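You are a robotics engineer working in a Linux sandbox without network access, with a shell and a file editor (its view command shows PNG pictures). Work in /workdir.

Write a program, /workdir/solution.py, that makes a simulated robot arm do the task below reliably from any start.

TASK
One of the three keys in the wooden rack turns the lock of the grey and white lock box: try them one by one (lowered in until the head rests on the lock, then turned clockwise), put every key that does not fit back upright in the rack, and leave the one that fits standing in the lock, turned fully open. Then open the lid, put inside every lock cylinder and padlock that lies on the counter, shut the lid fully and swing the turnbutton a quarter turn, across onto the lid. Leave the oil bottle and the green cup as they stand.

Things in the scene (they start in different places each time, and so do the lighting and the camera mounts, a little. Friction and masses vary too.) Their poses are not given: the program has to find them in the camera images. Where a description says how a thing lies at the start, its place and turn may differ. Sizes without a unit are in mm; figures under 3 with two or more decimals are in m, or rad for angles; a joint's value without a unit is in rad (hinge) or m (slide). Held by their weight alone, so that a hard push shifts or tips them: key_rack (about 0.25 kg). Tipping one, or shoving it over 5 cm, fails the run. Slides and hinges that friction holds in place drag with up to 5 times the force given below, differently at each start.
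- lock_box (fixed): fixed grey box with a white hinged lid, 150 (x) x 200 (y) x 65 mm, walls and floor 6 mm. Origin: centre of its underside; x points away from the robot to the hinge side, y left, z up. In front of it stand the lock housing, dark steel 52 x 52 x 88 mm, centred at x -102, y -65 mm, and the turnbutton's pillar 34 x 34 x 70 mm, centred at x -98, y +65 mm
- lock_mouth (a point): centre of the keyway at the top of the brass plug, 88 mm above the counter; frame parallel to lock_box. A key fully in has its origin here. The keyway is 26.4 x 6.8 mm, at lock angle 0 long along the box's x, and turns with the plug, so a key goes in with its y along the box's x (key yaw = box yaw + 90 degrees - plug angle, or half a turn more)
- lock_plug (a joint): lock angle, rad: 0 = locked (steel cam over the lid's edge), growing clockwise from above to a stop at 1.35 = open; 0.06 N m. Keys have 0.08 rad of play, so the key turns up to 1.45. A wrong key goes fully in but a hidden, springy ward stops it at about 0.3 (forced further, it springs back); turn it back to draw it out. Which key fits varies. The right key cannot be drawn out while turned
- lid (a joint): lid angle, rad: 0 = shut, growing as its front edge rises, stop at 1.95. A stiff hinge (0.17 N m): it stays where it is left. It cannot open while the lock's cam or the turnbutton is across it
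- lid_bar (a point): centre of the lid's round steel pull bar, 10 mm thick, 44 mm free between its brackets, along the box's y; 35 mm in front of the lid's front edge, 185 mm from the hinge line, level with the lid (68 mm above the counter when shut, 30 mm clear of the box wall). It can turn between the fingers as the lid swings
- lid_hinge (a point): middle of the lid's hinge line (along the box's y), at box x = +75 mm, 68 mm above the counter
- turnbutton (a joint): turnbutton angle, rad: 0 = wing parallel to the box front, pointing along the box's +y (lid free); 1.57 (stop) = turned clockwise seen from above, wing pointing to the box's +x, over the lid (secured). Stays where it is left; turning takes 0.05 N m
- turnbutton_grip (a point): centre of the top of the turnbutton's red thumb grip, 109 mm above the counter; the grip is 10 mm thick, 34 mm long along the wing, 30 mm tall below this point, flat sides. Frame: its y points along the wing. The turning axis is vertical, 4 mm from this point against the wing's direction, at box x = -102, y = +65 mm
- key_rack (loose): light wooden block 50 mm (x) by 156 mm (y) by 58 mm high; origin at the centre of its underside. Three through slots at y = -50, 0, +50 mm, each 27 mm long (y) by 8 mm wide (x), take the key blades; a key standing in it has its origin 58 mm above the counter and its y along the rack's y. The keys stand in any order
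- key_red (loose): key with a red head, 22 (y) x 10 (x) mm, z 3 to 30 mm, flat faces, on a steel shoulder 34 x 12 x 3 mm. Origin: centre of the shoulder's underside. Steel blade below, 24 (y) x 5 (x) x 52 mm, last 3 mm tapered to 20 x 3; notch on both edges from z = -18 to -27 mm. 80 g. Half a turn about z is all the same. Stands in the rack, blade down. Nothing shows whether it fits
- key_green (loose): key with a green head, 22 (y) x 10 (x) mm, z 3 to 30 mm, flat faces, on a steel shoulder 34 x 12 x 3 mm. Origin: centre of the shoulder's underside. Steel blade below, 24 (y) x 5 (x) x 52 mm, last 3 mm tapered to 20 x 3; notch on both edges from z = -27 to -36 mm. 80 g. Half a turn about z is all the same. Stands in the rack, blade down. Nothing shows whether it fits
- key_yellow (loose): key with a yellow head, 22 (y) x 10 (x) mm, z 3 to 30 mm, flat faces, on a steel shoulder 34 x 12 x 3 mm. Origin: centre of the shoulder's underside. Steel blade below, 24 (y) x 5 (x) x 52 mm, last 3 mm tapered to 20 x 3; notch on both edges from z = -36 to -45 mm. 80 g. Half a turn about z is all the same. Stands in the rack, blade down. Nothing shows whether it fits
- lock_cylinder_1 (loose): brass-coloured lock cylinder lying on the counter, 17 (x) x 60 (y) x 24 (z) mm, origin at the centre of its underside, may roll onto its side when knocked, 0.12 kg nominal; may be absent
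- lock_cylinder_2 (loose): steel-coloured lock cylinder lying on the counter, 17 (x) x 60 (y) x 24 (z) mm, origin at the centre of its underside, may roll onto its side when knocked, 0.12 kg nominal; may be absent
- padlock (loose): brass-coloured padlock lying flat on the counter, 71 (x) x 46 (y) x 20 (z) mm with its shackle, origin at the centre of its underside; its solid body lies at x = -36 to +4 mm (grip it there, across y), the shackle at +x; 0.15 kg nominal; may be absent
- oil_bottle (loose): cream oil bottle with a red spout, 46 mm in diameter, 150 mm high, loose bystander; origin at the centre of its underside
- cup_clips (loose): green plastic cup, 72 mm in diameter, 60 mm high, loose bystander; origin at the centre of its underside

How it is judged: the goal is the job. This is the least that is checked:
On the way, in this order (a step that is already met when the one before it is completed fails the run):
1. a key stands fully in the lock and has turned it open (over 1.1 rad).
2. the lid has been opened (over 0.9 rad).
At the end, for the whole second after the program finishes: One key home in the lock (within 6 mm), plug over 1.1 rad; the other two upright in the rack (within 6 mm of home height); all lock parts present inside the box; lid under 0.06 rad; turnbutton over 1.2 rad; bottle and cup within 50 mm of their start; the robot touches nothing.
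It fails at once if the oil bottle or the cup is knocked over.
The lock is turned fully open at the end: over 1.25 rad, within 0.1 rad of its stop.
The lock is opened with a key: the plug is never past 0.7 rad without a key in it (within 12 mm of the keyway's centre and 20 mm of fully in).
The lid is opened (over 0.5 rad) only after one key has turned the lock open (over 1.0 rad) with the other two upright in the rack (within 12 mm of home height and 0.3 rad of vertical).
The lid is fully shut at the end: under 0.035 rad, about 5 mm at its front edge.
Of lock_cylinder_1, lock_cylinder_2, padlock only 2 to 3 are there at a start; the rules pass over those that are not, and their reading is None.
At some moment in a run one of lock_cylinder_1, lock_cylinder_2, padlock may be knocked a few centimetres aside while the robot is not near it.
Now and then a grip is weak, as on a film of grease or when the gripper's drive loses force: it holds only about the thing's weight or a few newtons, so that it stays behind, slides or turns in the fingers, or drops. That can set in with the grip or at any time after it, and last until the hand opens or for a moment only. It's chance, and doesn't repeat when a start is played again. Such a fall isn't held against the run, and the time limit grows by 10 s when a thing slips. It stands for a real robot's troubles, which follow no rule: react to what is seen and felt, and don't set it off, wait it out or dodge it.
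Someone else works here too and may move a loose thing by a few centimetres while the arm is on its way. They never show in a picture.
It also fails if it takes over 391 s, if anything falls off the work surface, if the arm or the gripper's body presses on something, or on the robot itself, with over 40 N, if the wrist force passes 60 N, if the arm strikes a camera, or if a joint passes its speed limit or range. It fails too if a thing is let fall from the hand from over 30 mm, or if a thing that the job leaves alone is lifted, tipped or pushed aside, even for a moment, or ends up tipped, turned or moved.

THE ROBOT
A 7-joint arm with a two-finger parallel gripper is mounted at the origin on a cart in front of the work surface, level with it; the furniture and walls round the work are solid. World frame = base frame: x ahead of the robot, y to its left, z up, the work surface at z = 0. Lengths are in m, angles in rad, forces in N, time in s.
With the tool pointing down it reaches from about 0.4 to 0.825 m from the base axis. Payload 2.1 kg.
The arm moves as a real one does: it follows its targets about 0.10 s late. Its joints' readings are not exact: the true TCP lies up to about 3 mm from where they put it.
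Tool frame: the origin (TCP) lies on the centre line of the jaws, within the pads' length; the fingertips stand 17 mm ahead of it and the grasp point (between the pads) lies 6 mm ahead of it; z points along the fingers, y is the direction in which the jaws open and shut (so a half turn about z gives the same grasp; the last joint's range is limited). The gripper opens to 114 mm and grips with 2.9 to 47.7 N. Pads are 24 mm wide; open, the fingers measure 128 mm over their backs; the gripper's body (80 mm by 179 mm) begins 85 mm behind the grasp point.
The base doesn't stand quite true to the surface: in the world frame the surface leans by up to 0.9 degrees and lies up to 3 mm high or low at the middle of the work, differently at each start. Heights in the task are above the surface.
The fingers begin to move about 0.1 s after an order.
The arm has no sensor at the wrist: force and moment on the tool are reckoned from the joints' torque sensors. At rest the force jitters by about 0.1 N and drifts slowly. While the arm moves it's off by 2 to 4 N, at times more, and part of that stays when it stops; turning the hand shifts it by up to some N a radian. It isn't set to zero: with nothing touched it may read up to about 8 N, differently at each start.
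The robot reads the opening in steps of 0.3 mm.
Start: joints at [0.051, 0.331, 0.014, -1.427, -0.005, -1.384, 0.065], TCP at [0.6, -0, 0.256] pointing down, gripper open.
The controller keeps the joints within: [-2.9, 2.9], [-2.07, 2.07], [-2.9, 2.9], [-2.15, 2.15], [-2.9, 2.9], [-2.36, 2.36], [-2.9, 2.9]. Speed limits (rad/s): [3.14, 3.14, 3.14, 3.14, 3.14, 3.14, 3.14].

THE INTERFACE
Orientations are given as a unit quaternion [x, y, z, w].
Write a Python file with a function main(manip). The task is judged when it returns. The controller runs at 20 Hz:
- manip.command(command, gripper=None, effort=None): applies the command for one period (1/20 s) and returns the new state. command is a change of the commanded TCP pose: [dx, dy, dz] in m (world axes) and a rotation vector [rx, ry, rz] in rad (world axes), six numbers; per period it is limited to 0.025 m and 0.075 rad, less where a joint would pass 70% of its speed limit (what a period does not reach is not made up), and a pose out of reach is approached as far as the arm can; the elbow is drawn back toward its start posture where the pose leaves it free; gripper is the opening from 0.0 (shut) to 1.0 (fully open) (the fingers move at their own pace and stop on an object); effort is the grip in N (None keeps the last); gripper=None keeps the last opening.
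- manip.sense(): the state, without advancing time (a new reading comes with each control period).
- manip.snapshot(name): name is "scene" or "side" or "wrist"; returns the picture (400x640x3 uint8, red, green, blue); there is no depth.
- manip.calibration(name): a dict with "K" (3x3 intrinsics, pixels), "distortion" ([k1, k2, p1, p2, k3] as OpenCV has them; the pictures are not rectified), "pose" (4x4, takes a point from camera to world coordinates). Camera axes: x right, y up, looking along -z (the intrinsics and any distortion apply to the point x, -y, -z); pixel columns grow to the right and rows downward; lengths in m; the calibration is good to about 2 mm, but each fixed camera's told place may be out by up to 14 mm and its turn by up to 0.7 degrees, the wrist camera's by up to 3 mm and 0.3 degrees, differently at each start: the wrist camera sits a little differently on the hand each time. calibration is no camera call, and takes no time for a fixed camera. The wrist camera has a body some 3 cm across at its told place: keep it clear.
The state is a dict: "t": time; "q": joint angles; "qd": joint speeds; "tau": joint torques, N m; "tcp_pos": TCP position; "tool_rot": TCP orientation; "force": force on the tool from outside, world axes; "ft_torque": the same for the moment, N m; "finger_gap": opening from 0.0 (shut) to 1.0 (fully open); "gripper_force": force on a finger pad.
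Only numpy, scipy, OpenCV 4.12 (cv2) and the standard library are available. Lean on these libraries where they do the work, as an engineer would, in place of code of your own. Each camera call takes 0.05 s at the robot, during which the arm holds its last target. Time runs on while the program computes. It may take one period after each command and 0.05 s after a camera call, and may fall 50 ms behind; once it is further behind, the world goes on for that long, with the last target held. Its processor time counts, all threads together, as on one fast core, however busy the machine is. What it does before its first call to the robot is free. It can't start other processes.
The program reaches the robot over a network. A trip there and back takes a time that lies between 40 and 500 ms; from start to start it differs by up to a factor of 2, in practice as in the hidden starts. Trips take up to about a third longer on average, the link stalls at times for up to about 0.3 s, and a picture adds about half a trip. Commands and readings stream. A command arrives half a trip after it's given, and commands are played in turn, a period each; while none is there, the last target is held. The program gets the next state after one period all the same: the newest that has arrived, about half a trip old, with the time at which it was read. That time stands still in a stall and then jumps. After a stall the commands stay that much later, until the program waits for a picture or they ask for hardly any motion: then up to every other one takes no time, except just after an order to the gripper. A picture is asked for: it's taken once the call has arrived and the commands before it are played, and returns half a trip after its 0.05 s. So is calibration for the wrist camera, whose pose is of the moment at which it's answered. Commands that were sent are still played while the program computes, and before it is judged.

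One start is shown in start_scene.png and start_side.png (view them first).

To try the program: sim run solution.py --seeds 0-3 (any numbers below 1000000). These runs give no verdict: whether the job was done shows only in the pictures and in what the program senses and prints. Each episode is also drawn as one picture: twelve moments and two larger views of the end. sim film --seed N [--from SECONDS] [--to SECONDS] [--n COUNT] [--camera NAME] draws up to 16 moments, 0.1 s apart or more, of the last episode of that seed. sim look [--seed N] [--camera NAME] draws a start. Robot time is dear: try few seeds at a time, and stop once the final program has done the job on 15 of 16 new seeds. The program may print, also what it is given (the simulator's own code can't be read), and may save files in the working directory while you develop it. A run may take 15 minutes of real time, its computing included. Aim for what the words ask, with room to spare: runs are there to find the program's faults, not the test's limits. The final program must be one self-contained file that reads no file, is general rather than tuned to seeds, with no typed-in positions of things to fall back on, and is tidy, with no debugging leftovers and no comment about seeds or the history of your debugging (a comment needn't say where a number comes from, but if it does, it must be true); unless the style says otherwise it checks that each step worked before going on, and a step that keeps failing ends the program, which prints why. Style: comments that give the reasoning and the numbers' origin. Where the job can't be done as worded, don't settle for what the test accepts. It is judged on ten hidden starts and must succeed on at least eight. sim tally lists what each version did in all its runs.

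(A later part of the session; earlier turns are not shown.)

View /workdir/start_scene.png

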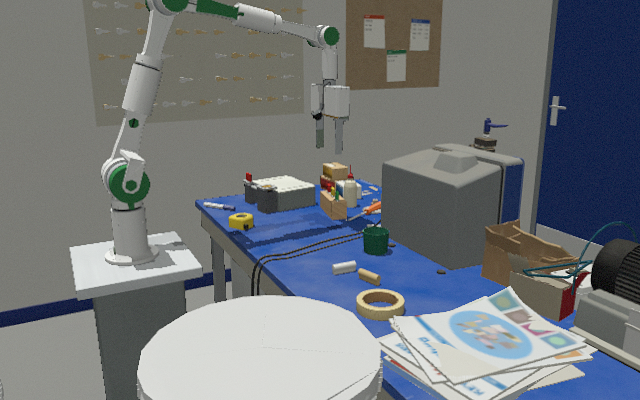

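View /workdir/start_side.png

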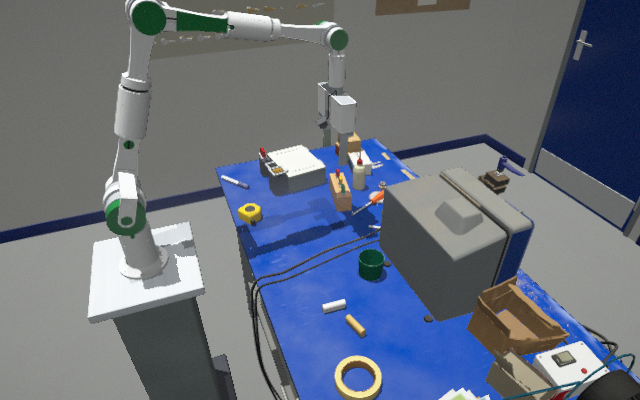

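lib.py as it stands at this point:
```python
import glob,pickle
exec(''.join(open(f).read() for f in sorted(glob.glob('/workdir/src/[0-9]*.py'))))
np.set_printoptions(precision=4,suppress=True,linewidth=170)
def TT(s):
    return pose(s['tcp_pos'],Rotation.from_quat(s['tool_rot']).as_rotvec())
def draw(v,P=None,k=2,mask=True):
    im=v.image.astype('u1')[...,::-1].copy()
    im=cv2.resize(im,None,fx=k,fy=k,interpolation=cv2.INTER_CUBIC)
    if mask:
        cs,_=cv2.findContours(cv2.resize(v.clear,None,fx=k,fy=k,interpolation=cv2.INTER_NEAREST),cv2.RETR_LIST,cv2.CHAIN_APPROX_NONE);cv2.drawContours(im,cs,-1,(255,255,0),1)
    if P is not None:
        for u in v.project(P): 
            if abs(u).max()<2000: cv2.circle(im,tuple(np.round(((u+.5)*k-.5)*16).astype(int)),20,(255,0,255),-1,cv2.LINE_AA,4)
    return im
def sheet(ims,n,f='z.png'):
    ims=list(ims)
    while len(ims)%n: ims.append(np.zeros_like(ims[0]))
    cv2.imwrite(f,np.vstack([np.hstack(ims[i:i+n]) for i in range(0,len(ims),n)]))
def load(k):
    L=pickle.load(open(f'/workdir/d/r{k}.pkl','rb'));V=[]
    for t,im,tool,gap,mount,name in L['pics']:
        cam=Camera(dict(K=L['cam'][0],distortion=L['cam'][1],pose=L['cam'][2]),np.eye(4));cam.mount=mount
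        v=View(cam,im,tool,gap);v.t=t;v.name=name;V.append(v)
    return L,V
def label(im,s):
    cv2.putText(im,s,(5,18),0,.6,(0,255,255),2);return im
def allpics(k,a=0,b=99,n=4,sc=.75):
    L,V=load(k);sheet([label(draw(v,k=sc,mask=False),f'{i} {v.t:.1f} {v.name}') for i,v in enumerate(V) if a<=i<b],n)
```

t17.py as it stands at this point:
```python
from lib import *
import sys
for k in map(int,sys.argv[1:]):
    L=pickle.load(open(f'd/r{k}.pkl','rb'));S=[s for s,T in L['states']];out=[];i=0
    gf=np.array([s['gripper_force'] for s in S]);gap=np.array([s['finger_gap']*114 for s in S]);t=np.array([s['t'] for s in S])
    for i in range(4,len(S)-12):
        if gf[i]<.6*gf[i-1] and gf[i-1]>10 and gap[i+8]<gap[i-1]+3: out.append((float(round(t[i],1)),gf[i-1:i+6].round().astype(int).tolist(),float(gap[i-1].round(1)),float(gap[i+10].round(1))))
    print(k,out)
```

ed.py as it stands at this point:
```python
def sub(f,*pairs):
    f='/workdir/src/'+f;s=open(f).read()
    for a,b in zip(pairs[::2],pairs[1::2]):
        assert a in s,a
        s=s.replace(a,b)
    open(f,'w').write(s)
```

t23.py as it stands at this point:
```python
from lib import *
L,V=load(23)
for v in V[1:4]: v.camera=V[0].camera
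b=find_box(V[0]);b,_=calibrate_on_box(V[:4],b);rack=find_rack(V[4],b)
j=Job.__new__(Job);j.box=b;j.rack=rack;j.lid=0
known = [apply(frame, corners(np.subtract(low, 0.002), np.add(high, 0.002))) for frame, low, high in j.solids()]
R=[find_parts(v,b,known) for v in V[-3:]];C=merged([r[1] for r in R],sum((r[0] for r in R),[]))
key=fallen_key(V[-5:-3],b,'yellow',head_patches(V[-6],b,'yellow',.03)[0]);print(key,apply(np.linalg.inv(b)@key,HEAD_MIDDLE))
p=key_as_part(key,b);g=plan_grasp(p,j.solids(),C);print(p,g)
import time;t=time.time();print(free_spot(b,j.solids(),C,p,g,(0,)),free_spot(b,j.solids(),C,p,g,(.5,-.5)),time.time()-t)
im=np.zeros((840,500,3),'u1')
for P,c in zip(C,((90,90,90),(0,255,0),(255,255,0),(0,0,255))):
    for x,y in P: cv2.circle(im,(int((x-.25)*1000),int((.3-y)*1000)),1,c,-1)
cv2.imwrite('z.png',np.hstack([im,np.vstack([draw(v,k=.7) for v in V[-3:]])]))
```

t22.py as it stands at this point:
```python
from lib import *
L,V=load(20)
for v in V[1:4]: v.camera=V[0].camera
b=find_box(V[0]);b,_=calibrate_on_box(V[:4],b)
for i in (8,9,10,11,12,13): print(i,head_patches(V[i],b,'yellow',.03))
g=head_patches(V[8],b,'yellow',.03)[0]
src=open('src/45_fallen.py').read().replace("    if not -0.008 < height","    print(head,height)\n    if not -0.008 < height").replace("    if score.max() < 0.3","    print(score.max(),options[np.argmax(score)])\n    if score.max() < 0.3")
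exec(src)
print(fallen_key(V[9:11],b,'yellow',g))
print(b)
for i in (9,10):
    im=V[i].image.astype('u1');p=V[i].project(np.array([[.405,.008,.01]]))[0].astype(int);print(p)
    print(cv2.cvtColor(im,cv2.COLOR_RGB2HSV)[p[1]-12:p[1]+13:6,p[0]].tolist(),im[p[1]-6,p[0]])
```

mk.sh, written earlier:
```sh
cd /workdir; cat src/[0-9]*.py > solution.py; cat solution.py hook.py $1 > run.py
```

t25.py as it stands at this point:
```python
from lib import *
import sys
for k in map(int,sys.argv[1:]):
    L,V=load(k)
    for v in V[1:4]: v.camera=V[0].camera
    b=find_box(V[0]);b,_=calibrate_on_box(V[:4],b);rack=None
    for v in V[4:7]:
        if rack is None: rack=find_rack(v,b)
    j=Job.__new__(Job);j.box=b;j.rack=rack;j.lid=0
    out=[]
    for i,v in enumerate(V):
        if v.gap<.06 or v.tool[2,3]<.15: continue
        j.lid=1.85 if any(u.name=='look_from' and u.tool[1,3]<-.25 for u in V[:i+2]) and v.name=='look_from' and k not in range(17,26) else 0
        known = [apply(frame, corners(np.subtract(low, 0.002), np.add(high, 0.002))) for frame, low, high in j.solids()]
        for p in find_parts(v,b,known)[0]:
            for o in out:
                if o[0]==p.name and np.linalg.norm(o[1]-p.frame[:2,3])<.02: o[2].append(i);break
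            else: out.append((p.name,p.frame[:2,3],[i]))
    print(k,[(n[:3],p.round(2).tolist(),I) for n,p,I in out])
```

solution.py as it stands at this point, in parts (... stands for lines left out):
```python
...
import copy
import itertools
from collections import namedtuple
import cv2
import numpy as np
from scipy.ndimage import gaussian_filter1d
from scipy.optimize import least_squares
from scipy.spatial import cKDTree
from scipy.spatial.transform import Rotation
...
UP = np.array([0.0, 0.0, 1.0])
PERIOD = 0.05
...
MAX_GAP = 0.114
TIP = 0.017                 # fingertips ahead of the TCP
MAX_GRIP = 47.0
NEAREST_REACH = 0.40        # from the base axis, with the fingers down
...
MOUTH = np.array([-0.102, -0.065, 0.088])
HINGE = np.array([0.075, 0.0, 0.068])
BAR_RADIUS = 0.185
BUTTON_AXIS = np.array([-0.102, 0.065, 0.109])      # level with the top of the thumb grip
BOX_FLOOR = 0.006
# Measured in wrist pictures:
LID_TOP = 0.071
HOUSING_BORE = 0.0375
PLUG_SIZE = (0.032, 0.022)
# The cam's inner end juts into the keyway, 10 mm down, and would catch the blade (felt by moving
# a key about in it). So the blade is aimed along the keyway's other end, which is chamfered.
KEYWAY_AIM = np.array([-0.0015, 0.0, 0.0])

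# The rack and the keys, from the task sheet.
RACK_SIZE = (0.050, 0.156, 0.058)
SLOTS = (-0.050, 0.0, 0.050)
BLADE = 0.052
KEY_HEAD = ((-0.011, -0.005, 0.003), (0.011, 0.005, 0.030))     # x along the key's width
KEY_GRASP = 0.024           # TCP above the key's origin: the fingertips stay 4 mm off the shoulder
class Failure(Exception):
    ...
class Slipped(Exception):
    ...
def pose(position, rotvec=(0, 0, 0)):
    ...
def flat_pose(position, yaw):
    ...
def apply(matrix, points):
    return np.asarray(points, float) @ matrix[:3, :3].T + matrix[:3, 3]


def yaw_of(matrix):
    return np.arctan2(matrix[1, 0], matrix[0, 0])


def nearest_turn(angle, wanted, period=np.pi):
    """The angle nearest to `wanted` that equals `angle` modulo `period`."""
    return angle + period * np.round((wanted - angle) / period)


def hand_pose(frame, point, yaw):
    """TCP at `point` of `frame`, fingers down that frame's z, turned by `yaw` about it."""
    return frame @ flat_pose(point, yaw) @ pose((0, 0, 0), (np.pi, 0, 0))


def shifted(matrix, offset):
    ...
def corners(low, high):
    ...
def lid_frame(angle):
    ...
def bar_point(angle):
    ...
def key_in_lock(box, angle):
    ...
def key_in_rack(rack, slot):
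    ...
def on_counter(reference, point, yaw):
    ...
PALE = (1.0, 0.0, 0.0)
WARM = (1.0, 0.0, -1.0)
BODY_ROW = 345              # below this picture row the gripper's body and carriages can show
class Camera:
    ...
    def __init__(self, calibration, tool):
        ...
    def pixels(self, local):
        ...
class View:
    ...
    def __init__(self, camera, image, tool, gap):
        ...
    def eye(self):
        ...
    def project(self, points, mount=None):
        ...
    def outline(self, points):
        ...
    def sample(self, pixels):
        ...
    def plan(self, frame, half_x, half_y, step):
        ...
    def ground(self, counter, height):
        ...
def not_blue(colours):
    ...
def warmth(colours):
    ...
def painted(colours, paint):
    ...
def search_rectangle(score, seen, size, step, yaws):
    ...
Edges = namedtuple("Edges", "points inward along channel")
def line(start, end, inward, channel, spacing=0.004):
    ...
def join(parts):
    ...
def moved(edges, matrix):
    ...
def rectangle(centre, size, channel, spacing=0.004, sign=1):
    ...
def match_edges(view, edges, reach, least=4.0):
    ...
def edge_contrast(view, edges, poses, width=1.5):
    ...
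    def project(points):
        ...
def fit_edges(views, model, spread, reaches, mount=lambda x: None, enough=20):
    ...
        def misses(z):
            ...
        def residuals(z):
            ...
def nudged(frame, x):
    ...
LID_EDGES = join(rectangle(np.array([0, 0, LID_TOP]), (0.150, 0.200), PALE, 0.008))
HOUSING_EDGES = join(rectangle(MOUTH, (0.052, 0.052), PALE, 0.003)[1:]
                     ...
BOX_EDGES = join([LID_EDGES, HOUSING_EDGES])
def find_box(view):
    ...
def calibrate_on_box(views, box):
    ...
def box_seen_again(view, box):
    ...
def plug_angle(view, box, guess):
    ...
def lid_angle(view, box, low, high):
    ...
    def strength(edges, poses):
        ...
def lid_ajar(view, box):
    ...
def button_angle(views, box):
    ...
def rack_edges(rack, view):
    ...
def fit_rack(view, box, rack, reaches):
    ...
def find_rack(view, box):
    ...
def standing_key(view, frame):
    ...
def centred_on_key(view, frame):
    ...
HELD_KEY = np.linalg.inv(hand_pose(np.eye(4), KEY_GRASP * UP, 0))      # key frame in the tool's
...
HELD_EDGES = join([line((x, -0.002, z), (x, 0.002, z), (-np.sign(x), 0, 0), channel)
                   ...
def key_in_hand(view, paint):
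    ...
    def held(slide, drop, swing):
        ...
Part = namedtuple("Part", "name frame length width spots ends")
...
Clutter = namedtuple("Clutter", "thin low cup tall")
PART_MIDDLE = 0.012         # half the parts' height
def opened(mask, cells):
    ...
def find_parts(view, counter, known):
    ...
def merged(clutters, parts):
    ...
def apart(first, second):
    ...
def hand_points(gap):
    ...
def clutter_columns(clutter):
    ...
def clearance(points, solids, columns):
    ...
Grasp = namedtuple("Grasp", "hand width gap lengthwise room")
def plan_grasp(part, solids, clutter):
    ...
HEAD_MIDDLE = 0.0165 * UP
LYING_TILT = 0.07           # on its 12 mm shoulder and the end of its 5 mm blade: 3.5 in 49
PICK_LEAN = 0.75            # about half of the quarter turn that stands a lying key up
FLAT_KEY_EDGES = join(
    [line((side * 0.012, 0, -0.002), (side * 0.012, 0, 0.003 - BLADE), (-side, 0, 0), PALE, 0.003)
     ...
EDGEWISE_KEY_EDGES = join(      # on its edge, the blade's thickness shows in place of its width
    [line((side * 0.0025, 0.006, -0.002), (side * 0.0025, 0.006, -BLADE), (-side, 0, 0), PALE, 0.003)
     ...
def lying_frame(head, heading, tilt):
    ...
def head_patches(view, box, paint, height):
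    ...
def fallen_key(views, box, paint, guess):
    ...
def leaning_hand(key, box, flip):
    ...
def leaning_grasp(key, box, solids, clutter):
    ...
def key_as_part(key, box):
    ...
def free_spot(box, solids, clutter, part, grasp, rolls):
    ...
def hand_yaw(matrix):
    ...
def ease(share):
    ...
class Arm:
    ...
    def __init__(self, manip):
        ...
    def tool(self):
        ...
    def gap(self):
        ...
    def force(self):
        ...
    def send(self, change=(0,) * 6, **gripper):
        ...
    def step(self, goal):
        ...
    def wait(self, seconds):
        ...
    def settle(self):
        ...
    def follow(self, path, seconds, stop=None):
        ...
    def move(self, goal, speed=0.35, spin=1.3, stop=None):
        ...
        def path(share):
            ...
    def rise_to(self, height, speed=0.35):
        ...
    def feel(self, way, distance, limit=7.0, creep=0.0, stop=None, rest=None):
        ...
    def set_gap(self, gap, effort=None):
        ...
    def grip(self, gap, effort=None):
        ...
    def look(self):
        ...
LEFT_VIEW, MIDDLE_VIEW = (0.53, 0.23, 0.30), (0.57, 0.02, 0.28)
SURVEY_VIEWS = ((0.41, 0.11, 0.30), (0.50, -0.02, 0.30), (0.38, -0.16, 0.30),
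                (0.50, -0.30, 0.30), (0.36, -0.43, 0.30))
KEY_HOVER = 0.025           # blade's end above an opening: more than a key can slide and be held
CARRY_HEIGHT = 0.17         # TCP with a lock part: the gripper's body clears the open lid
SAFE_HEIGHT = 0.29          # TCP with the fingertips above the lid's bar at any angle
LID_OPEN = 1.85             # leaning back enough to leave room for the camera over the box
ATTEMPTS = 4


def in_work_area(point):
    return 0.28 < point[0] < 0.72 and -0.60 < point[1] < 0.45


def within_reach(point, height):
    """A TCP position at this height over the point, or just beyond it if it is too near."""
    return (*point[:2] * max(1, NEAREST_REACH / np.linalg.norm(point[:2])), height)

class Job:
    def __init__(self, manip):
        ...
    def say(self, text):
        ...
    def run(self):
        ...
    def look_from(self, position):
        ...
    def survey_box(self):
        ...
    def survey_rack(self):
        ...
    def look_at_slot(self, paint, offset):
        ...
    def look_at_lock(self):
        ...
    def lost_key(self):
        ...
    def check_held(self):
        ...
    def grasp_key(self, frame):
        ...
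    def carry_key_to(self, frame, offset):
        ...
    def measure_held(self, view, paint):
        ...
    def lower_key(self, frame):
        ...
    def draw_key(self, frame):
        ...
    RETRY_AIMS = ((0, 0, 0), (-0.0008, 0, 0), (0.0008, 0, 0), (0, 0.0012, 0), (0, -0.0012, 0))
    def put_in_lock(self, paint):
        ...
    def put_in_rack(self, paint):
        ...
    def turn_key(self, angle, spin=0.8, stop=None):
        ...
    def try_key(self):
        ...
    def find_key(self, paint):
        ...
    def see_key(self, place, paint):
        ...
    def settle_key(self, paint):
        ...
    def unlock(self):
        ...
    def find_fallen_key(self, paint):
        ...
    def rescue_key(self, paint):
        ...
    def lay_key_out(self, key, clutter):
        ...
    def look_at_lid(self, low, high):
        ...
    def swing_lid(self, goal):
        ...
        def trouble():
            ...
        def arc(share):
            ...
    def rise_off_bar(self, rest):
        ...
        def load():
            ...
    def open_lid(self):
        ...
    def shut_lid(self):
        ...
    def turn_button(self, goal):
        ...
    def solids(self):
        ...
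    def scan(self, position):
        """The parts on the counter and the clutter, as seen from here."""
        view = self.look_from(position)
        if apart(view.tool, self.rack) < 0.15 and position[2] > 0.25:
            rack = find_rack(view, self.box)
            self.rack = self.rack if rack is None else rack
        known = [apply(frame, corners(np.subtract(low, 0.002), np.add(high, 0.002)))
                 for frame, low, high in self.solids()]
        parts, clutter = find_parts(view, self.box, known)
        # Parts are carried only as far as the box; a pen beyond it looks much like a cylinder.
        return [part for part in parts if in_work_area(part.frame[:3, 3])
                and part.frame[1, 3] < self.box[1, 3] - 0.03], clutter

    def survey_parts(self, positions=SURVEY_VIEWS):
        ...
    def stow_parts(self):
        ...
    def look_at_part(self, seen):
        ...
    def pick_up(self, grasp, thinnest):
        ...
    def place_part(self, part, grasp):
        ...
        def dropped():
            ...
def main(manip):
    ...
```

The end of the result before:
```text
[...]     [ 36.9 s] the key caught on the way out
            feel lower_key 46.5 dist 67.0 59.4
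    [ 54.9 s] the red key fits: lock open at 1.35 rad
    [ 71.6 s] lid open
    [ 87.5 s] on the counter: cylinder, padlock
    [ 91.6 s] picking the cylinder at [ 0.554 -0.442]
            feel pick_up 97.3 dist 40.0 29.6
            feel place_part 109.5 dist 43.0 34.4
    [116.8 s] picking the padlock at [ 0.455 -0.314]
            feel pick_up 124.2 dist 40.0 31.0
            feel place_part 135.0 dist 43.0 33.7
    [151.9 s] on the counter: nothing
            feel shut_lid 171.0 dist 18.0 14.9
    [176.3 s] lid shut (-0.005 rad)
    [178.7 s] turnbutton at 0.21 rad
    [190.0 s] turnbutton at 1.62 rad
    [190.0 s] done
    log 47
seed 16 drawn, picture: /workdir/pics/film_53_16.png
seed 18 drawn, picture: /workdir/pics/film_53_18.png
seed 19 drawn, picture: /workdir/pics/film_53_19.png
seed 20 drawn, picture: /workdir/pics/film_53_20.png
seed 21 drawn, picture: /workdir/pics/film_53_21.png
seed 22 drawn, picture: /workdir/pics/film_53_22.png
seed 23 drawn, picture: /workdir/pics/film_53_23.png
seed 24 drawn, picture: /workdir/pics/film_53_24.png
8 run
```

```bash
cd /workdir && cat > ends.py <<'EOF'
import cv2,numpy as np,sys,glob,re
T=[]
for s in sys.argv[1:]:
    f=max(glob.glob(f'pics/film_*_{s}.png'),key=lambda f:int(f.split('_')[1]));im=cv2.imread(f)
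    a=im[675:,:600];b=im[675:,600:][110:450,140:480]
    t=np.hstack([cv2.resize(a,(453,340),interpolation=cv2.INTER_AREA),b]);cv2.putText(t,s,(5,40),0,1,(0,0,255),2);T.append(t)
while len(T)%2:T.append(T[0]*0)
cv2.imwrite('z.png',np.vstack([np.hstack(T[i:i+2]) for i in range(0,len(T),2)]))
EOF
python3 ends.py 16 18 19 20 21 22 23 24
cat > t26.py <<'EOF'
exec(open('t25.py').read().replace("for o in out:","W.append((p.frame[1,3]>.25,p.width*1e3)) if p.name=='cylinder' else 0\n            for o in out:").replace("import sys","import sys;W=[]").replace("    print(k,","    (k,"))
print(np.sort([w for pen,w in W if pen]).round(1),np.sort([w for pen,w in W if not pen]).round(1))
EOF
python3 t26.py 10 20 36 $(seq 38 48)
```

View /workdir/z.png

```text
[16.9 16.9 17.5] [17.7 18.2 18.6 18.6 18.6 18.9 18.9 18.9 18.9 18.9 18.9 18.9 19.  19.1 19.1 19.1 19.1 19.1 19.1 19.2 19.2 19.2 19.2 19.3 19.3 19.3 19.3 19.4 19.4 19.4 19.4 19.4 19.5
 19.5 19.5 19.5 19.5 19.5 19.5 19.5 19.5 19.5 19.6 19.6 19.6 19.6 19.6 19.6 19.7 19.7 19.7 19.7 19.8 19.8 19.8 19.8 19.9 19.9 20.  20.  20.1 20.1 20.1 20.2 20.2 20.2
 20.2 20.2 20.2 20.3 20.4 20.4 20.6 20.6 20.7 20.8 21.1 21.2 21.4 21.4 21.6 21.9 22.4 22.6 22.7 22.7 22.7 22.9 23.  23.1 24.  25.2 26.2 26.3 26.3 26.5 27.3 28.3]
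```

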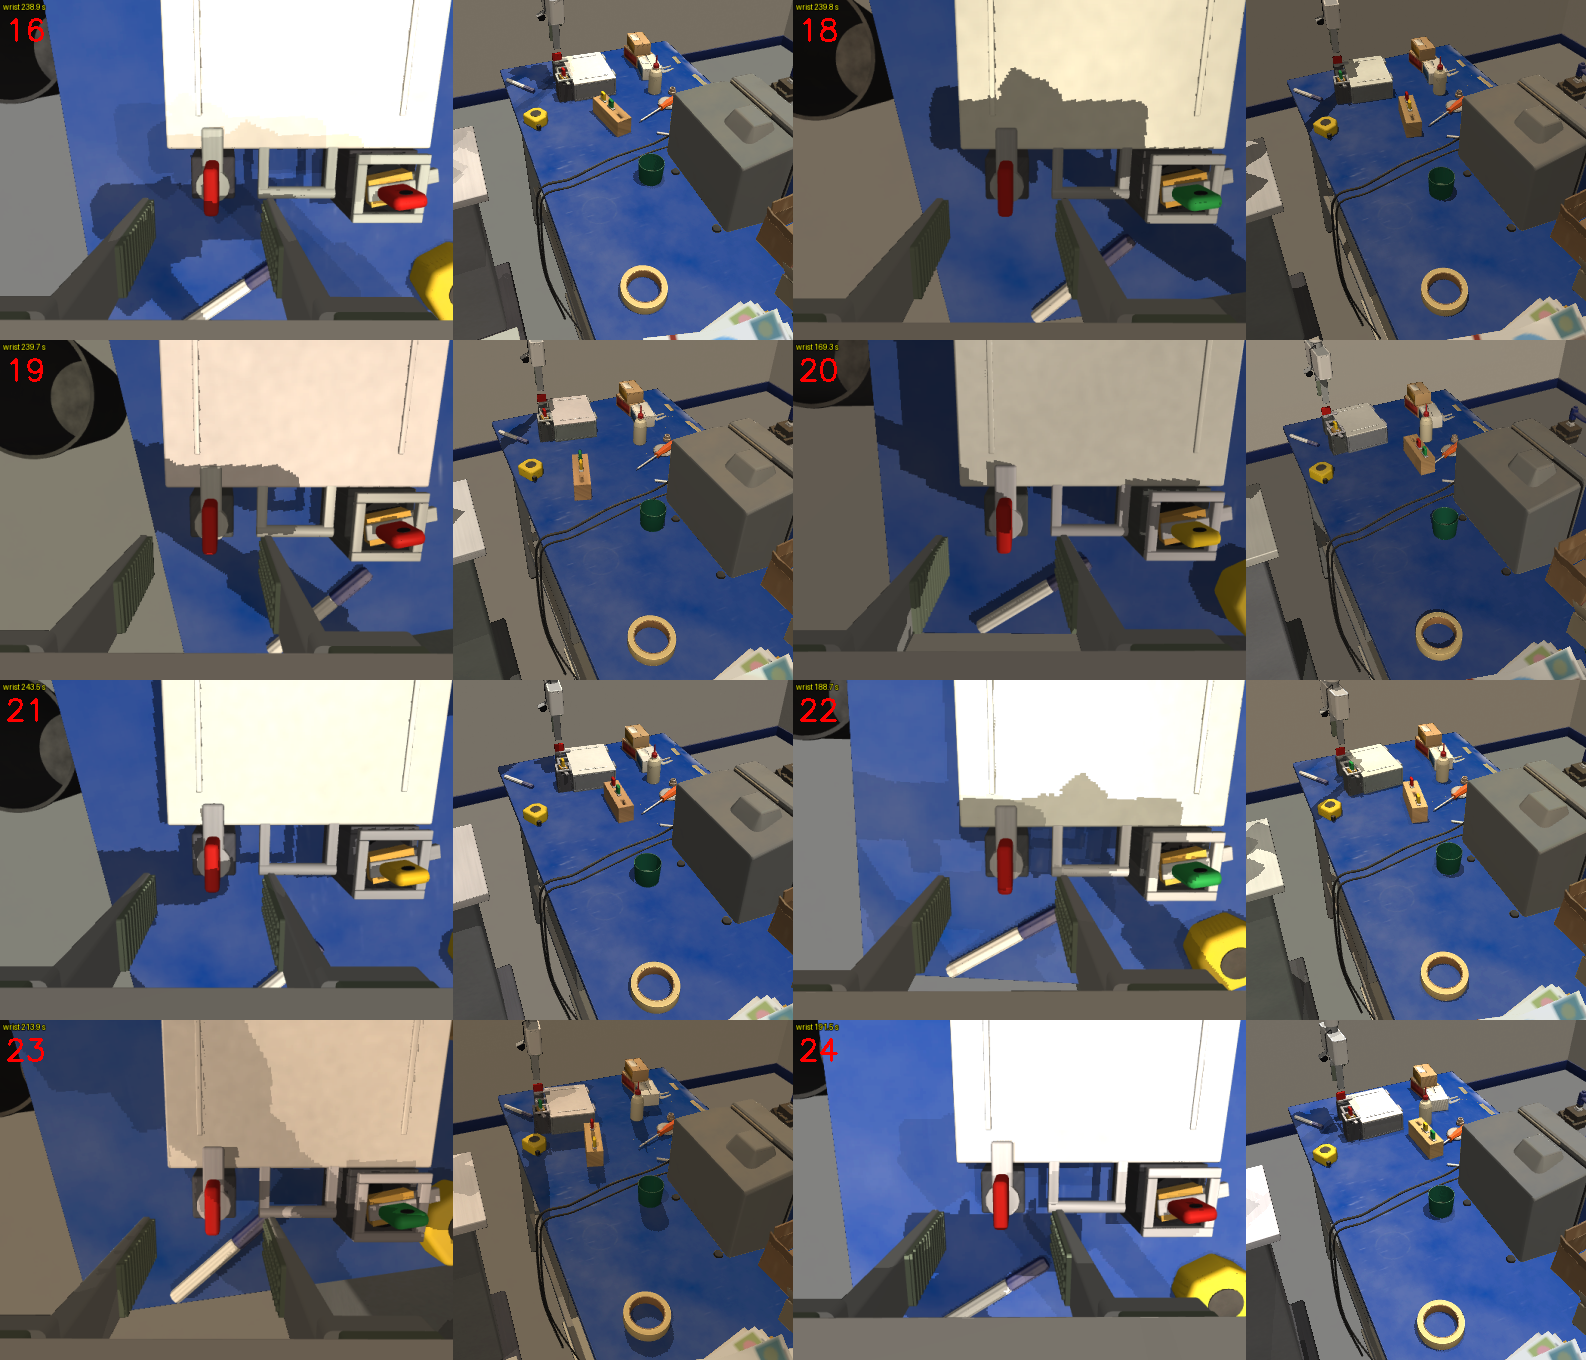

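```bash
cd /workdir && cat > t27.py <<'EOF'
from lib import *
for k in list(range(26,30))+list(range(37,49)):
    L,V=load(k);S=L['states'];t=np.array([s['t'] for s,_ in S])
    for v in V[1:4]: v.camera=V[0].camera
    b=find_box(V[0]);b,_=calibrate_on_box(V[:4],b);B=np.linalg.inv(b)
    o=[]
    for v in V:
        if v.name!='put_in_lock':continue
        I=np.where((t>v.t+.8)&(t<v.t+5.2))[0]
        P=apply(B,[S[i][0]['tcp_pos'] for i in I])-MOUTH;F=np.array([S[i][0]['force'] for i in I])@b[:3,:3]
        d=KEY_GRASP+BLADE-P[:,2]
        a=(d<2e-3)&(d>-.007);c=(d>.014)&(d<.045)
        if c.sum()>3:
            o.append('x%+.1f>%+.1f F%+.1f'%(P[a,0].mean()*1e3,P[c,0].mean()*1e3,F[c,0].mean()-F[a,0].mean()))
    print(k,' | '.join(o))
EOF
python3 t27.py; python3 t17.py $(seq 37 48)
```

```text
26 x-1.5>-1.4 F+0.9
27 x-1.5>-1.5 F-1.1 | x-1.4>-1.5 F+0.4 | x-1.6>-1.6 F+0.4
28 x-1.6>-1.4 F-0.2 | x-1.4>-1.4 F-0.2 | x-1.6>-1.5 F-0.1
29 x-1.4>-1.3 F-0.8 | x-1.5>-1.4 F-1.4 | x-1.5>-1.3 F+0.5
37 x-1.5>-1.3 F-0.4 | x-1.5>-1.6 F-1.5
38 x-1.5>-1.5 F-0.2
39 x-1.6>-1.4 F+0.5 | x-1.6>-1.7 F-0.5 | x-1.5>-1.6 F-0.3
40 x-1.5>-1.4 F+0.5 | x-1.6>-1.5 F-0.3 | x-1.7>-1.4 F-1.8
41 x-1.6>-1.5 F-0.7
42 x-1.5>-1.3 F-0.4 | x-1.5>-1.5 F-1.7 | x-1.5>-1.5 F+0.1
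43 x-1.6>-1.4 F-0.2 | x-1.4>-1.4 F-0.5 | x-1.4>-1.4 F-1.0
44 x-1.4>-1.5 F+0.6 | x-1.3>-1.4 F+0.7 | x-1.5>-1.4 F+2.3
45 x-1.8>-1.7 F-0.9 | x-1.6>-1.4 F+0.5 | x-1.4>-1.0 F+0.6 | x-2.5>-2.2 F+0.4
46 x-1.5>-1.3 F+0.0 | x-1.6>-1.4 F-0.2
47 x-1.4>-1.4 F-0.3 | x-2.3>-2.1 F-0.0
48 x-1.5>-1.5 F+0.5 | x-1.5>-1.5 F+0.3
37 []
38 [(81.4, [10, 5, 1, 0, 0, 0, 0], 40.5, 16.1)]
39 [(23.7, [47, 24, 20, 20, 20, 20, 20], 9.8, 10.1)]
40 [(31.0, [47, 20, 18, 18, 18, 18, 18], 9.8, 10.1), (199.9, [12, 5, 1, 0, 0, 0, 0], 56.9, 45.9)]
41 [(23.4, [35, 13, 11, 11, 11, 11, 11], 9.8, 10.1), (81.5, [47, 26, 13, 11, 47, 47, 47], 45.9, 45.9), (81.5, [26, 13, 11, 47, 47, 47, 47], 45.9, 45.9)]
42 []
43 [(59.0, [47, 26, 8, 7, 6, 6, 6], 9.8, 10.1), (59.1, [26, 8, 7, 6, 6, 6, 6], 10.1, 10.1)]
44 [(21.9, [35, 6, 3, 3, 3, 3, 3], 9.8, 10.1)]
45 [(183.7, [47, 20, 11, 47, 47, 47, 47], 45.9, 45.9), (183.7, [20, 11, 47, 47, 47, 47, 47], 45.9, 45.9)]
46 []
47 []
48 [(22.0, [47, 11, 5, 3, 3, 3, 3], 9.8, 10.1), (22.0, [11, 5, 3, 3, 3, 3, 3], 10.1, 10.1), (154.0, [47, 26, 9, 47, 47, 47, 47], 16.1, 16.1), (154.0, [26, 9, 47, 47, 47, 47, 47], 16.4, 16.1)]
```

```bash
cd /workdir && python3 - <<'EOF'
from ed import sub
sub('10_head.py','np.array([-0.0015, 0.0, 0.0])','np.array([-0.0018, 0.0, 0.0])')
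sub('60_job.py','self.box[1, 3] - 0.03]','self.box[1, 3] - 0.05]')
EOF
sh mk.sh; awk 'length>100{print FILENAME": "FNR": "$0}' src/[0-9]*.py; python3 - <<'EOF'
import ast,re
s=open('/workdir/solution.py').read();t=ast.parse(s)
names=set()
for n in ast.walk(t):
    if isinstance(n,(ast.FunctionDef,ast.ClassDef)):names.add(n.name)
    if isinstance(n,ast.Name) and isinstance(n.ctx,ast.Store):names.add(n.id)
    if isinstance(n,ast.arg):names.add(n.arg)
    if isinstance(n,ast.alias):names.add(n.asname or n.name)
print([n for n in names if len(re.findall(r'\b'+re.escape(n)+r'\b',s))<2])
EOF
```

```text
src/20_vision.py: 305:     bar = np.minimum(*(strength(line((x, -0.022, 0), (x, 0.022, 0), (1, 0, 0), PALE), np.array(bars))
src/20_vision.py: 321:     around = apply(box, corners(BUTTON_AXIS - (0.025, 0.025, 0.03), BUTTON_AXIS + (0.025, 0.025, 0)))
src/40_parts.py: 69:                 parts.append(Part(name, place, length, width, (0, 0.008, -0.008), name == "cylinder"))
src/45_fallen.py: 13:     [line((side * 0.0025, 0.006, -0.002), (side * 0.0025, 0.006, -BLADE), (-side, 0, 0), PALE, 0.003)
src/45_fallen.py: 31:     mask = painted(colours, paint) & seen & (cv2.remap(button, pixels, None, cv2.INTER_NEAREST) == 0)
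src/45_fallen.py: 56:     score = np.max([np.mean([abs(edge_contrast(view, edges, poses, 2.5)).mean(1) for view in views], 0)
src/60_job.py: 77:         for offset, yaw in (((0, -0.04, 0), np.pi / 2), ((-0.04, -0.06, 0.02), 0), ((0, 0.07, 0.02), 0)):
src/60_job.py: 187:             caught = left > 0 and arm.feel(up, left, 12.0, stop=self.lost_key, rest=rest) is not None
src/60_job.py: 203:             self.carry_key_to(key_in_lock(self.box, self.lock_angle), (0, -0.008, BLADE + KEY_HOVER))
src/60_job.py: 218:             if self.lower_key(key_in_rack(self.rack, self.slots[paint]) @ pose(np.multiply(aim, 2))):
src/60_job.py: 310:                     if abs(slip[2, 3]) > 0.005 or abs(slip[0, 2]) > 0.05:   # too poor a hold to turn
src/60_job.py: 607:             part = min((p for p in parts if p.name == seen.name and apart(p.frame, seen.frame) < 0.08),
['nearest_turn', 'main']
```

```bash
cd /workdir && cat > e1.py <<'EOF'
from ed import sub
sub('10_head.py','''def nearest_turn(angle, wanted, period=np.pi):
    """The angle nearest to `wanted` that equals `angle` modulo `period`."""
    return angle + period * np.round((wanted - angle) / period)


''','')
sub('20_vision.py','''    bar = np.minimum(*(strength(line((x, -0.022, 0), (x, 0.022, 0), (1, 0, 0), PALE), np.array(bars))
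                       for x in (-0.005, 0.005)))
''','''    sides = [line((x, -0.022, 0), (x, 0.022, 0), (1, 0, 0), PALE) for x in (-0.005, 0.005)]
    bar = np.minimum(*(strength(side, np.array(bars)) for side in sides))
''','''apply(box, corners(BUTTON_AXIS - (0.025, 0.025, 0.03), BUTTON_AXIS + (0.025, 0.025, 0)))''','''apply(box, BUTTON_AXIS + corners((-0.025, -0.025, -0.03), (0.025, 0.025, 0)))''')
sub('40_parts.py','''                parts.append(Part(name, place, length, width, (0, 0.008, -0.008), name == "cylinder"))''',
'''                spots = (0, 0.008, -0.008)
                parts.append(Part(name, place, length, width, spots, name == "cylinder"))''')
sub('45_fallen.py','''    [line((side * 0.0025, 0.006, -0.002), (side * 0.0025, 0.006, -BLADE), (-side, 0, 0), PALE, 0.003)
     for side in (-1, 1)])''','''    [line((x, 0.006, -0.002), (x, 0.006, -BLADE), (-np.sign(x), 0, 0), PALE, 0.003)
     for x in (-0.0025, 0.0025)])''',
'''    mask = painted(colours, paint) & seen & (cv2.remap(button, pixels, None, cv2.INTER_NEAREST) == 0)''',
'''    on_button = cv2.remap(button, pixels, None, cv2.INTER_NEAREST) > 0      # its grip is red too
    mask = painted(colours, paint) & seen & ~on_button''',
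'''    score = np.max([np.mean([abs(edge_contrast(view, edges, poses, 2.5)).mean(1) for view in views], 0)
                    for edges in (FLAT_KEY_EDGES, EDGEWISE_KEY_EDGES)], 0)''',
'''    score = np.array([[abs(edge_contrast(view, edges, poses, 2.5)).mean(1) for view in views]
                      for edges in (FLAT_KEY_EDGES, EDGEWISE_KEY_EDGES)]).mean(1).max(0)''')
sub('60_job.py','''        for offset, yaw in (((0, -0.04, 0), np.pi / 2), ((-0.04, -0.06, 0.02), 0), ((0, 0.07, 0.02), 0)):''',
'''        for offset, yaw in (((0, -0.04, 0), np.pi / 2), ((-0.04, -0.06, 0.02), 0),
                            ((0, 0.07, 0.02), 0)):''',
'''            caught = left > 0 and arm.feel(up, left, 12.0, stop=self.lost_key, rest=rest) is not None
            self.check_held()
            if not caught:''','''            free = left <= 0 or arm.feel(up, left, 12.0, stop=self.lost_key, rest=rest) is None
            self.check_held()
            if free:''',
'''            self.carry_key_to(key_in_lock(self.box, self.lock_angle), (0, -0.008, BLADE + KEY_HOVER))''',
'''            hover = (0, -0.008, BLADE + KEY_HOVER)
            self.carry_key_to(key_in_lock(self.box, self.lock_angle), hover)''',
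'''            if self.lower_key(key_in_rack(self.rack, self.slots[paint]) @ pose(np.multiply(aim, 2))):''',
'''            slot = key_in_rack(self.rack, self.slots[paint])
            if self.lower_key(slot @ pose(np.multiply(aim, 2))):    # twice the keyway's play''',
'''                    if abs(slip[2, 3]) > 0.005 or abs(slip[0, 2]) > 0.05:   # too poor a hold to turn
                        arm.grip(0.034)
''','''                    if abs(slip[2, 3]) > 0.005 or abs(slip[0, 2]) > 0.05:
                        arm.grip(0.034)     # too poor a hold to turn it: take it anew
''',
'''            part = min((p for p in parts if p.name == seen.name and apart(p.frame, seen.frame) < 0.08),
                       key=lambda p: apart(p.frame, seen.frame), default=None)''',
'''            alike = [p for p in parts if p.name == seen.name and apart(p.frame, seen.frame) < 0.08]
            part = min(alike, key=lambda p: apart(p.frame, seen.frame), default=None)''',
'''def in_work_area(point):
''','''def in_work_area(point):
    """True on the stretch of counter that the viewpoints cover and the arm can reach."""
''')
sub('60_job.py','    # twice the keyway\'s play','    # the slot has more play')
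EOF
python3 e1.py; sh mk.sh; awk 'length>100' solution.py; grep -n -i -E "seed|debug|open\(|pickle|TODO" solution.py; python3 t23.py | tail -1; python3 t22.py | sed -n 7,9p; sim run solution.py --seeds 100-107
```

```text
 [ 0.      0.      0.      1.    ]] 0.11461234092712402
[ 0.3952  0.0072 -0.0008] 0.00011266585665312395
0.8827798245440378 (np.float64(3.4), np.float64(-0.12999999999999978))
[[ 0.2403  0.0642 -0.9686  0.4106]
seed 100: ran (170.73 s, 0.57 s of it while the program computed)
  peaks (forces smoothed over 0.04 s; joint_speed as a share of its limit): {'wrist_N': 25.72, 'joint_speed': 0.51}; upsets: ['padlock knocked at 8.7 s']
  printed:
    [ 12.9 s] box at [ 0.565  0.299 -0.001], yaw -0.18
    [ 16.5 s] rack at [ 0.496 -0.037 -0.   ], yaw 0.20
    [ 41.0 s] the green key fits: lock open at 1.35 rad
    [ 57.4 s] lid open
    [ 70.8 s] on the counter: cylinder, padlock
    [ 73.3 s] picking the cylinder at [ 0.545 -0.42 ]
    [ 99.5 s] picking the padlock at [ 0.368 -0.316]
    [133.3 s] on the counter: nothing
    [156.2 s] lid shut (-0.008 rad)
    [158.7 s] turnbutton at 0.24 rad
    [169.3 s] turnbutton at 1.65 rad
    [169.3 s] done
seed 101: ran (244.9 s, 0.6 s of it while the program computed)
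  peaks (forces smoothed over 0.04 s; joint_speed as a share of its limit): {'wrist_N': 20.94, 'joint_speed': 0.55}; upsets: ['lock_cylinder_1 knocked at 32.5 s']
  printed:
    [ 13.8 s] box at [ 0.562  0.246 -0.004], yaw 0.05
    [ 17.2 s] rack at [ 0.54  -0.024 -0.002], yaw -0.04
    [ 54.8 s] the red key doesn't fit and is back in the rack
    [ 91.6 s] the green key doesn't fit and is back in the rack
    [117.0 s] the yellow key fits: lock open at 1.35 rad
    [133.9 s] lid open
    [147.9 s] on the counter: cylinder, cylinder
    [149.8 s] picking the cylinder at [ 0.34  -0.344]
    [173.4 s] picking the cylinder at [ 0.412 -0.102]
    [206.0 s] on the counter: nothing
    [229.5 s] lid shut (-0.007 rad)
    [232.1 s] turnbutton at 0.30 rad
    [243.5 s] turnbutton at 1.59 rad
    [243.5 s] done
seed 102: ran (250.27 s, 0.88 s of it while the program computed)
  peaks (forces smoothed over 0.04 s; joint_speed as a share of its limit): {'wrist_N': 19.95, 'joint_speed': 0.58}; upsets: ['padlock knocked at 11.6 s', 'lock_cylinder_2 was moved 26 mm at 173.4 s']
  printed:
    [ 13.1 s] box at [ 0.56   0.291 -0.002], yaw -0.08
    [ 17.2 s] rack at [ 0.499  0.02  -0.004], yaw -0.22
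    [ 37.4 s] the red key has slipped
    [ 42.1 s] it stands in the lock
    [ 49.4 s] the red key has slipped
    [ 52.5 s] it stands in the lock
    [ 78.2 s] rack at [ 0.505  0.019 -0.004], yaw -0.29
    [ 80.6 s] the red key doesn't fit and is back in the rack
    [116.9 s] the green key doesn't fit and is back in the rack
    [140.3 s] the yellow key fits: lock open at 1.35 rad
    [156.9 s] lid open
    [172.6 s] on the counter: cylinder
    [176.3 s] picking the cylinder at [ 0.376 -0.356]
    [211.4 s] on the counter: nothing
    [211.4 s] fewer than two parts were stowed; another may have fallen
    [235.5 s] lid shut (-0.007 rad)
    [237.7 s] turnbutton at 0.30 rad
    [248.9 s] turnbutton at 1.62 rad
    [248.9 s] done
seed 103: ran (168.92 s, 0.47 s of it while the program computed)
  peaks (forces smoothed over 0.04 s; joint_speed as a share of its limit): {'wrist_N': 19.93, 'joint_speed': 0.44}; upsets: ['lock_cylinder_2 knocked at 25.0 s', 'lock_cylinder_1 was moved 18 mm at 74.7 s']
  printed:
    [ 12.6 s] box at [ 0.558  0.239 -0.003], yaw 0.15
    [ 20.8 s] rack at [ 0.68   0.067 -0.002], yaw -0.28
    [ 43.2 s] the red key fits: lock open at 1.36 rad
    [ 59.7 s] lid open
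    [ 73.9 s] on the counter: padlock, cylinder, cylinder
    [ 76.0 s] picking the padlock at [ 0.489 -0.336]
    [ 98.2 s] picking the cylinder at [ 0.375 -0.41 ]
    [119.7 s] picking the cylinder at [0.51  0.032]
    [154.9 s] lid shut (-0.005 rad)
    [157.0 s] turnbutton at 0.09 rad
    [167.6 s] turnbutton at 1.56 rad
    [167.6 s] done
seed 104: ran (255.29 s, 0.34 s of it while the program computed)
  peaks (forces smoothed over 0.04 s; joint_speed as a share of its limit): {'wrist_N': 23.05, 'joint_speed': 0.53}; upsets: ['lock_cylinder_2 knocked at 31.0 s']
  printed:
    [ 12.9 s] box at [0.519 0.251 0.001], yaw -0.15
    [ 19.9 s] rack at [ 0.656  0.073 -0.   ], yaw -0.02
    [ 58.9 s] the green key doesn't fit and is back in the rack
    [ 66.3 s] the red key has slipped
    [ 68.8 s] it stands in the rack
    [103.8 s] the red key doesn't fit and is back in the rack
    [127.5 s] the yellow key fits: lock open at 1.35 rad
    [143.4 s] lid open
    [157.9 s] on the counter: padlock, cylinder
    [160.2 s] picking the padlock at [ 0.541 -0.349]
    [186.3 s] picking the cylinder at [ 0.439 -0.34 ]
    [218.1 s] on the counter: nothing
    [240.9 s] lid shut (-0.006 rad)
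    [243.1 s] turnbutton at 0.27 rad
    [253.9 s] turnbutton at 1.62 rad
    [253.9 s] done
seed 105: ran (162.62 s, 0.42 s of it while the program computed)
  peaks (forces smoothed over 0.04 s; joint_speed as a share of its limit): {'wrist_N': 22.29, 'joint_speed': 0.5}; upsets: ['lock_cylinder_2 knocked at 31.1 s', 'lock_cylinder_1 was moved 29 mm at 67.3 s']
  printed:
    [ 12.0 s] box at [0.542 0.341 0.002], yaw 0.01
    [ 15.7 s] rack at [0.541 0.033 0.003], yaw 0.08
    [ 37.9 s] the green key fits: lock open at 1.36 rad
    [ 53.8 s] lid open
    [ 66.4 s] on the counter: cylinder, cylinder, padlock
    [ 69.8 s] picking the cylinder at [ 0.452 -0.31 ]
    [ 94.4 s] picking the cylinder at [ 0.325 -0.401]
    [115.8 s] picking the padlock at [ 0.47 -0.07]
    [149.3 s] lid shut (-0.005 rad)
    [151.3 s] turnbutton at 0.24 rad
    [161.3 s] turnbutton at 1.59 rad
    [161.3 s] done
seed 106: ran (52.64 s, 1.02 s of it while the program computed)
  peaks (forces smoothed over 0.04 s; joint_speed as a share of its limit): {'wrist_N': 3.66, 'joint_speed': 0.52}; upsets: ['lock_cylinder_1 knocked at 48.2 s']
  printed:
    [ 13.2 s] box at [0.54  0.335 0.003], yaw -0.01
    [ 17.2 s] rack at [0.602 0.076 0.001], yaw -0.27
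    [ 19.9 s] the green key has slipped
    [ 34.2 s] it lies at [0.613 0.109 0.075]
    [ 50.9 s] giving up: there is no free place to lay the key
seed 107: ran (197.73 s, 0.57 s of it while the program computed)
  peaks (forces smoothed over 0.04 s; joint_speed as a share of its limit): {'wrist_N': 22.68, 'joint_speed': 0.53}; upsets: ['lock_cylinder_2 knocked at 54.8 s']
  printed:
    [ 12.3 s] box at [ 0.551  0.317 -0.004], yaw -0.13
    [ 16.2 s] rack at [ 0.549 -0.027 -0.003], yaw 0.03
    [ 23.2 s] the red key has slipped
    [ 25.6 s] it stands in the rack
    [ 47.5 s] the red key fits: lock open at 1.35 rad
    [ 63.4 s] lid open
    [ 76.2 s] on the counter: cylinder, padlock, cylinder
    [ 78.3 s] picking the cylinder at [ 0.489 -0.354]
    [ 85.2 s] missed the cylinder
    [ 87.7 s] picking the padlock at [ 0.38 -0.38]
    [109.9 s] picking the cylinder at [0.464 0.157]
    [139.7 s] on the counter: cylinder
    [141.7 s] picking the cylinder at [ 0.49  -0.352]
    [165.6 s] lid seen at 1.91 rad
    [183.6 s] lid shut (-0.009 rad)
    [185.7 s] turnbutton at 0.18 rad
    [196.4 s] turnbutton at 1.62 rad
    [196.4 s] done
seed 100 drawn, picture: /workdir/pics/film_61_100.png
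seed 101 drawn, picture: /workdir/pics/film_61_101.png
seed 102 drawn, picture: /workdir/pics/film_61_102.png
seed 103 drawn, picture: /workdir/pics/film_61_103.png
seed 104 drawn, picture: /workdir/pics/film_61_104.png
seed 105 drawn, picture: /workdir/pics/film_61_105.png
seed 106 drawn, picture: /workdir/pics/film_61_106.png
seed 107 drawn, picture: /workdir/pics/film_61_107.png
8 run
```

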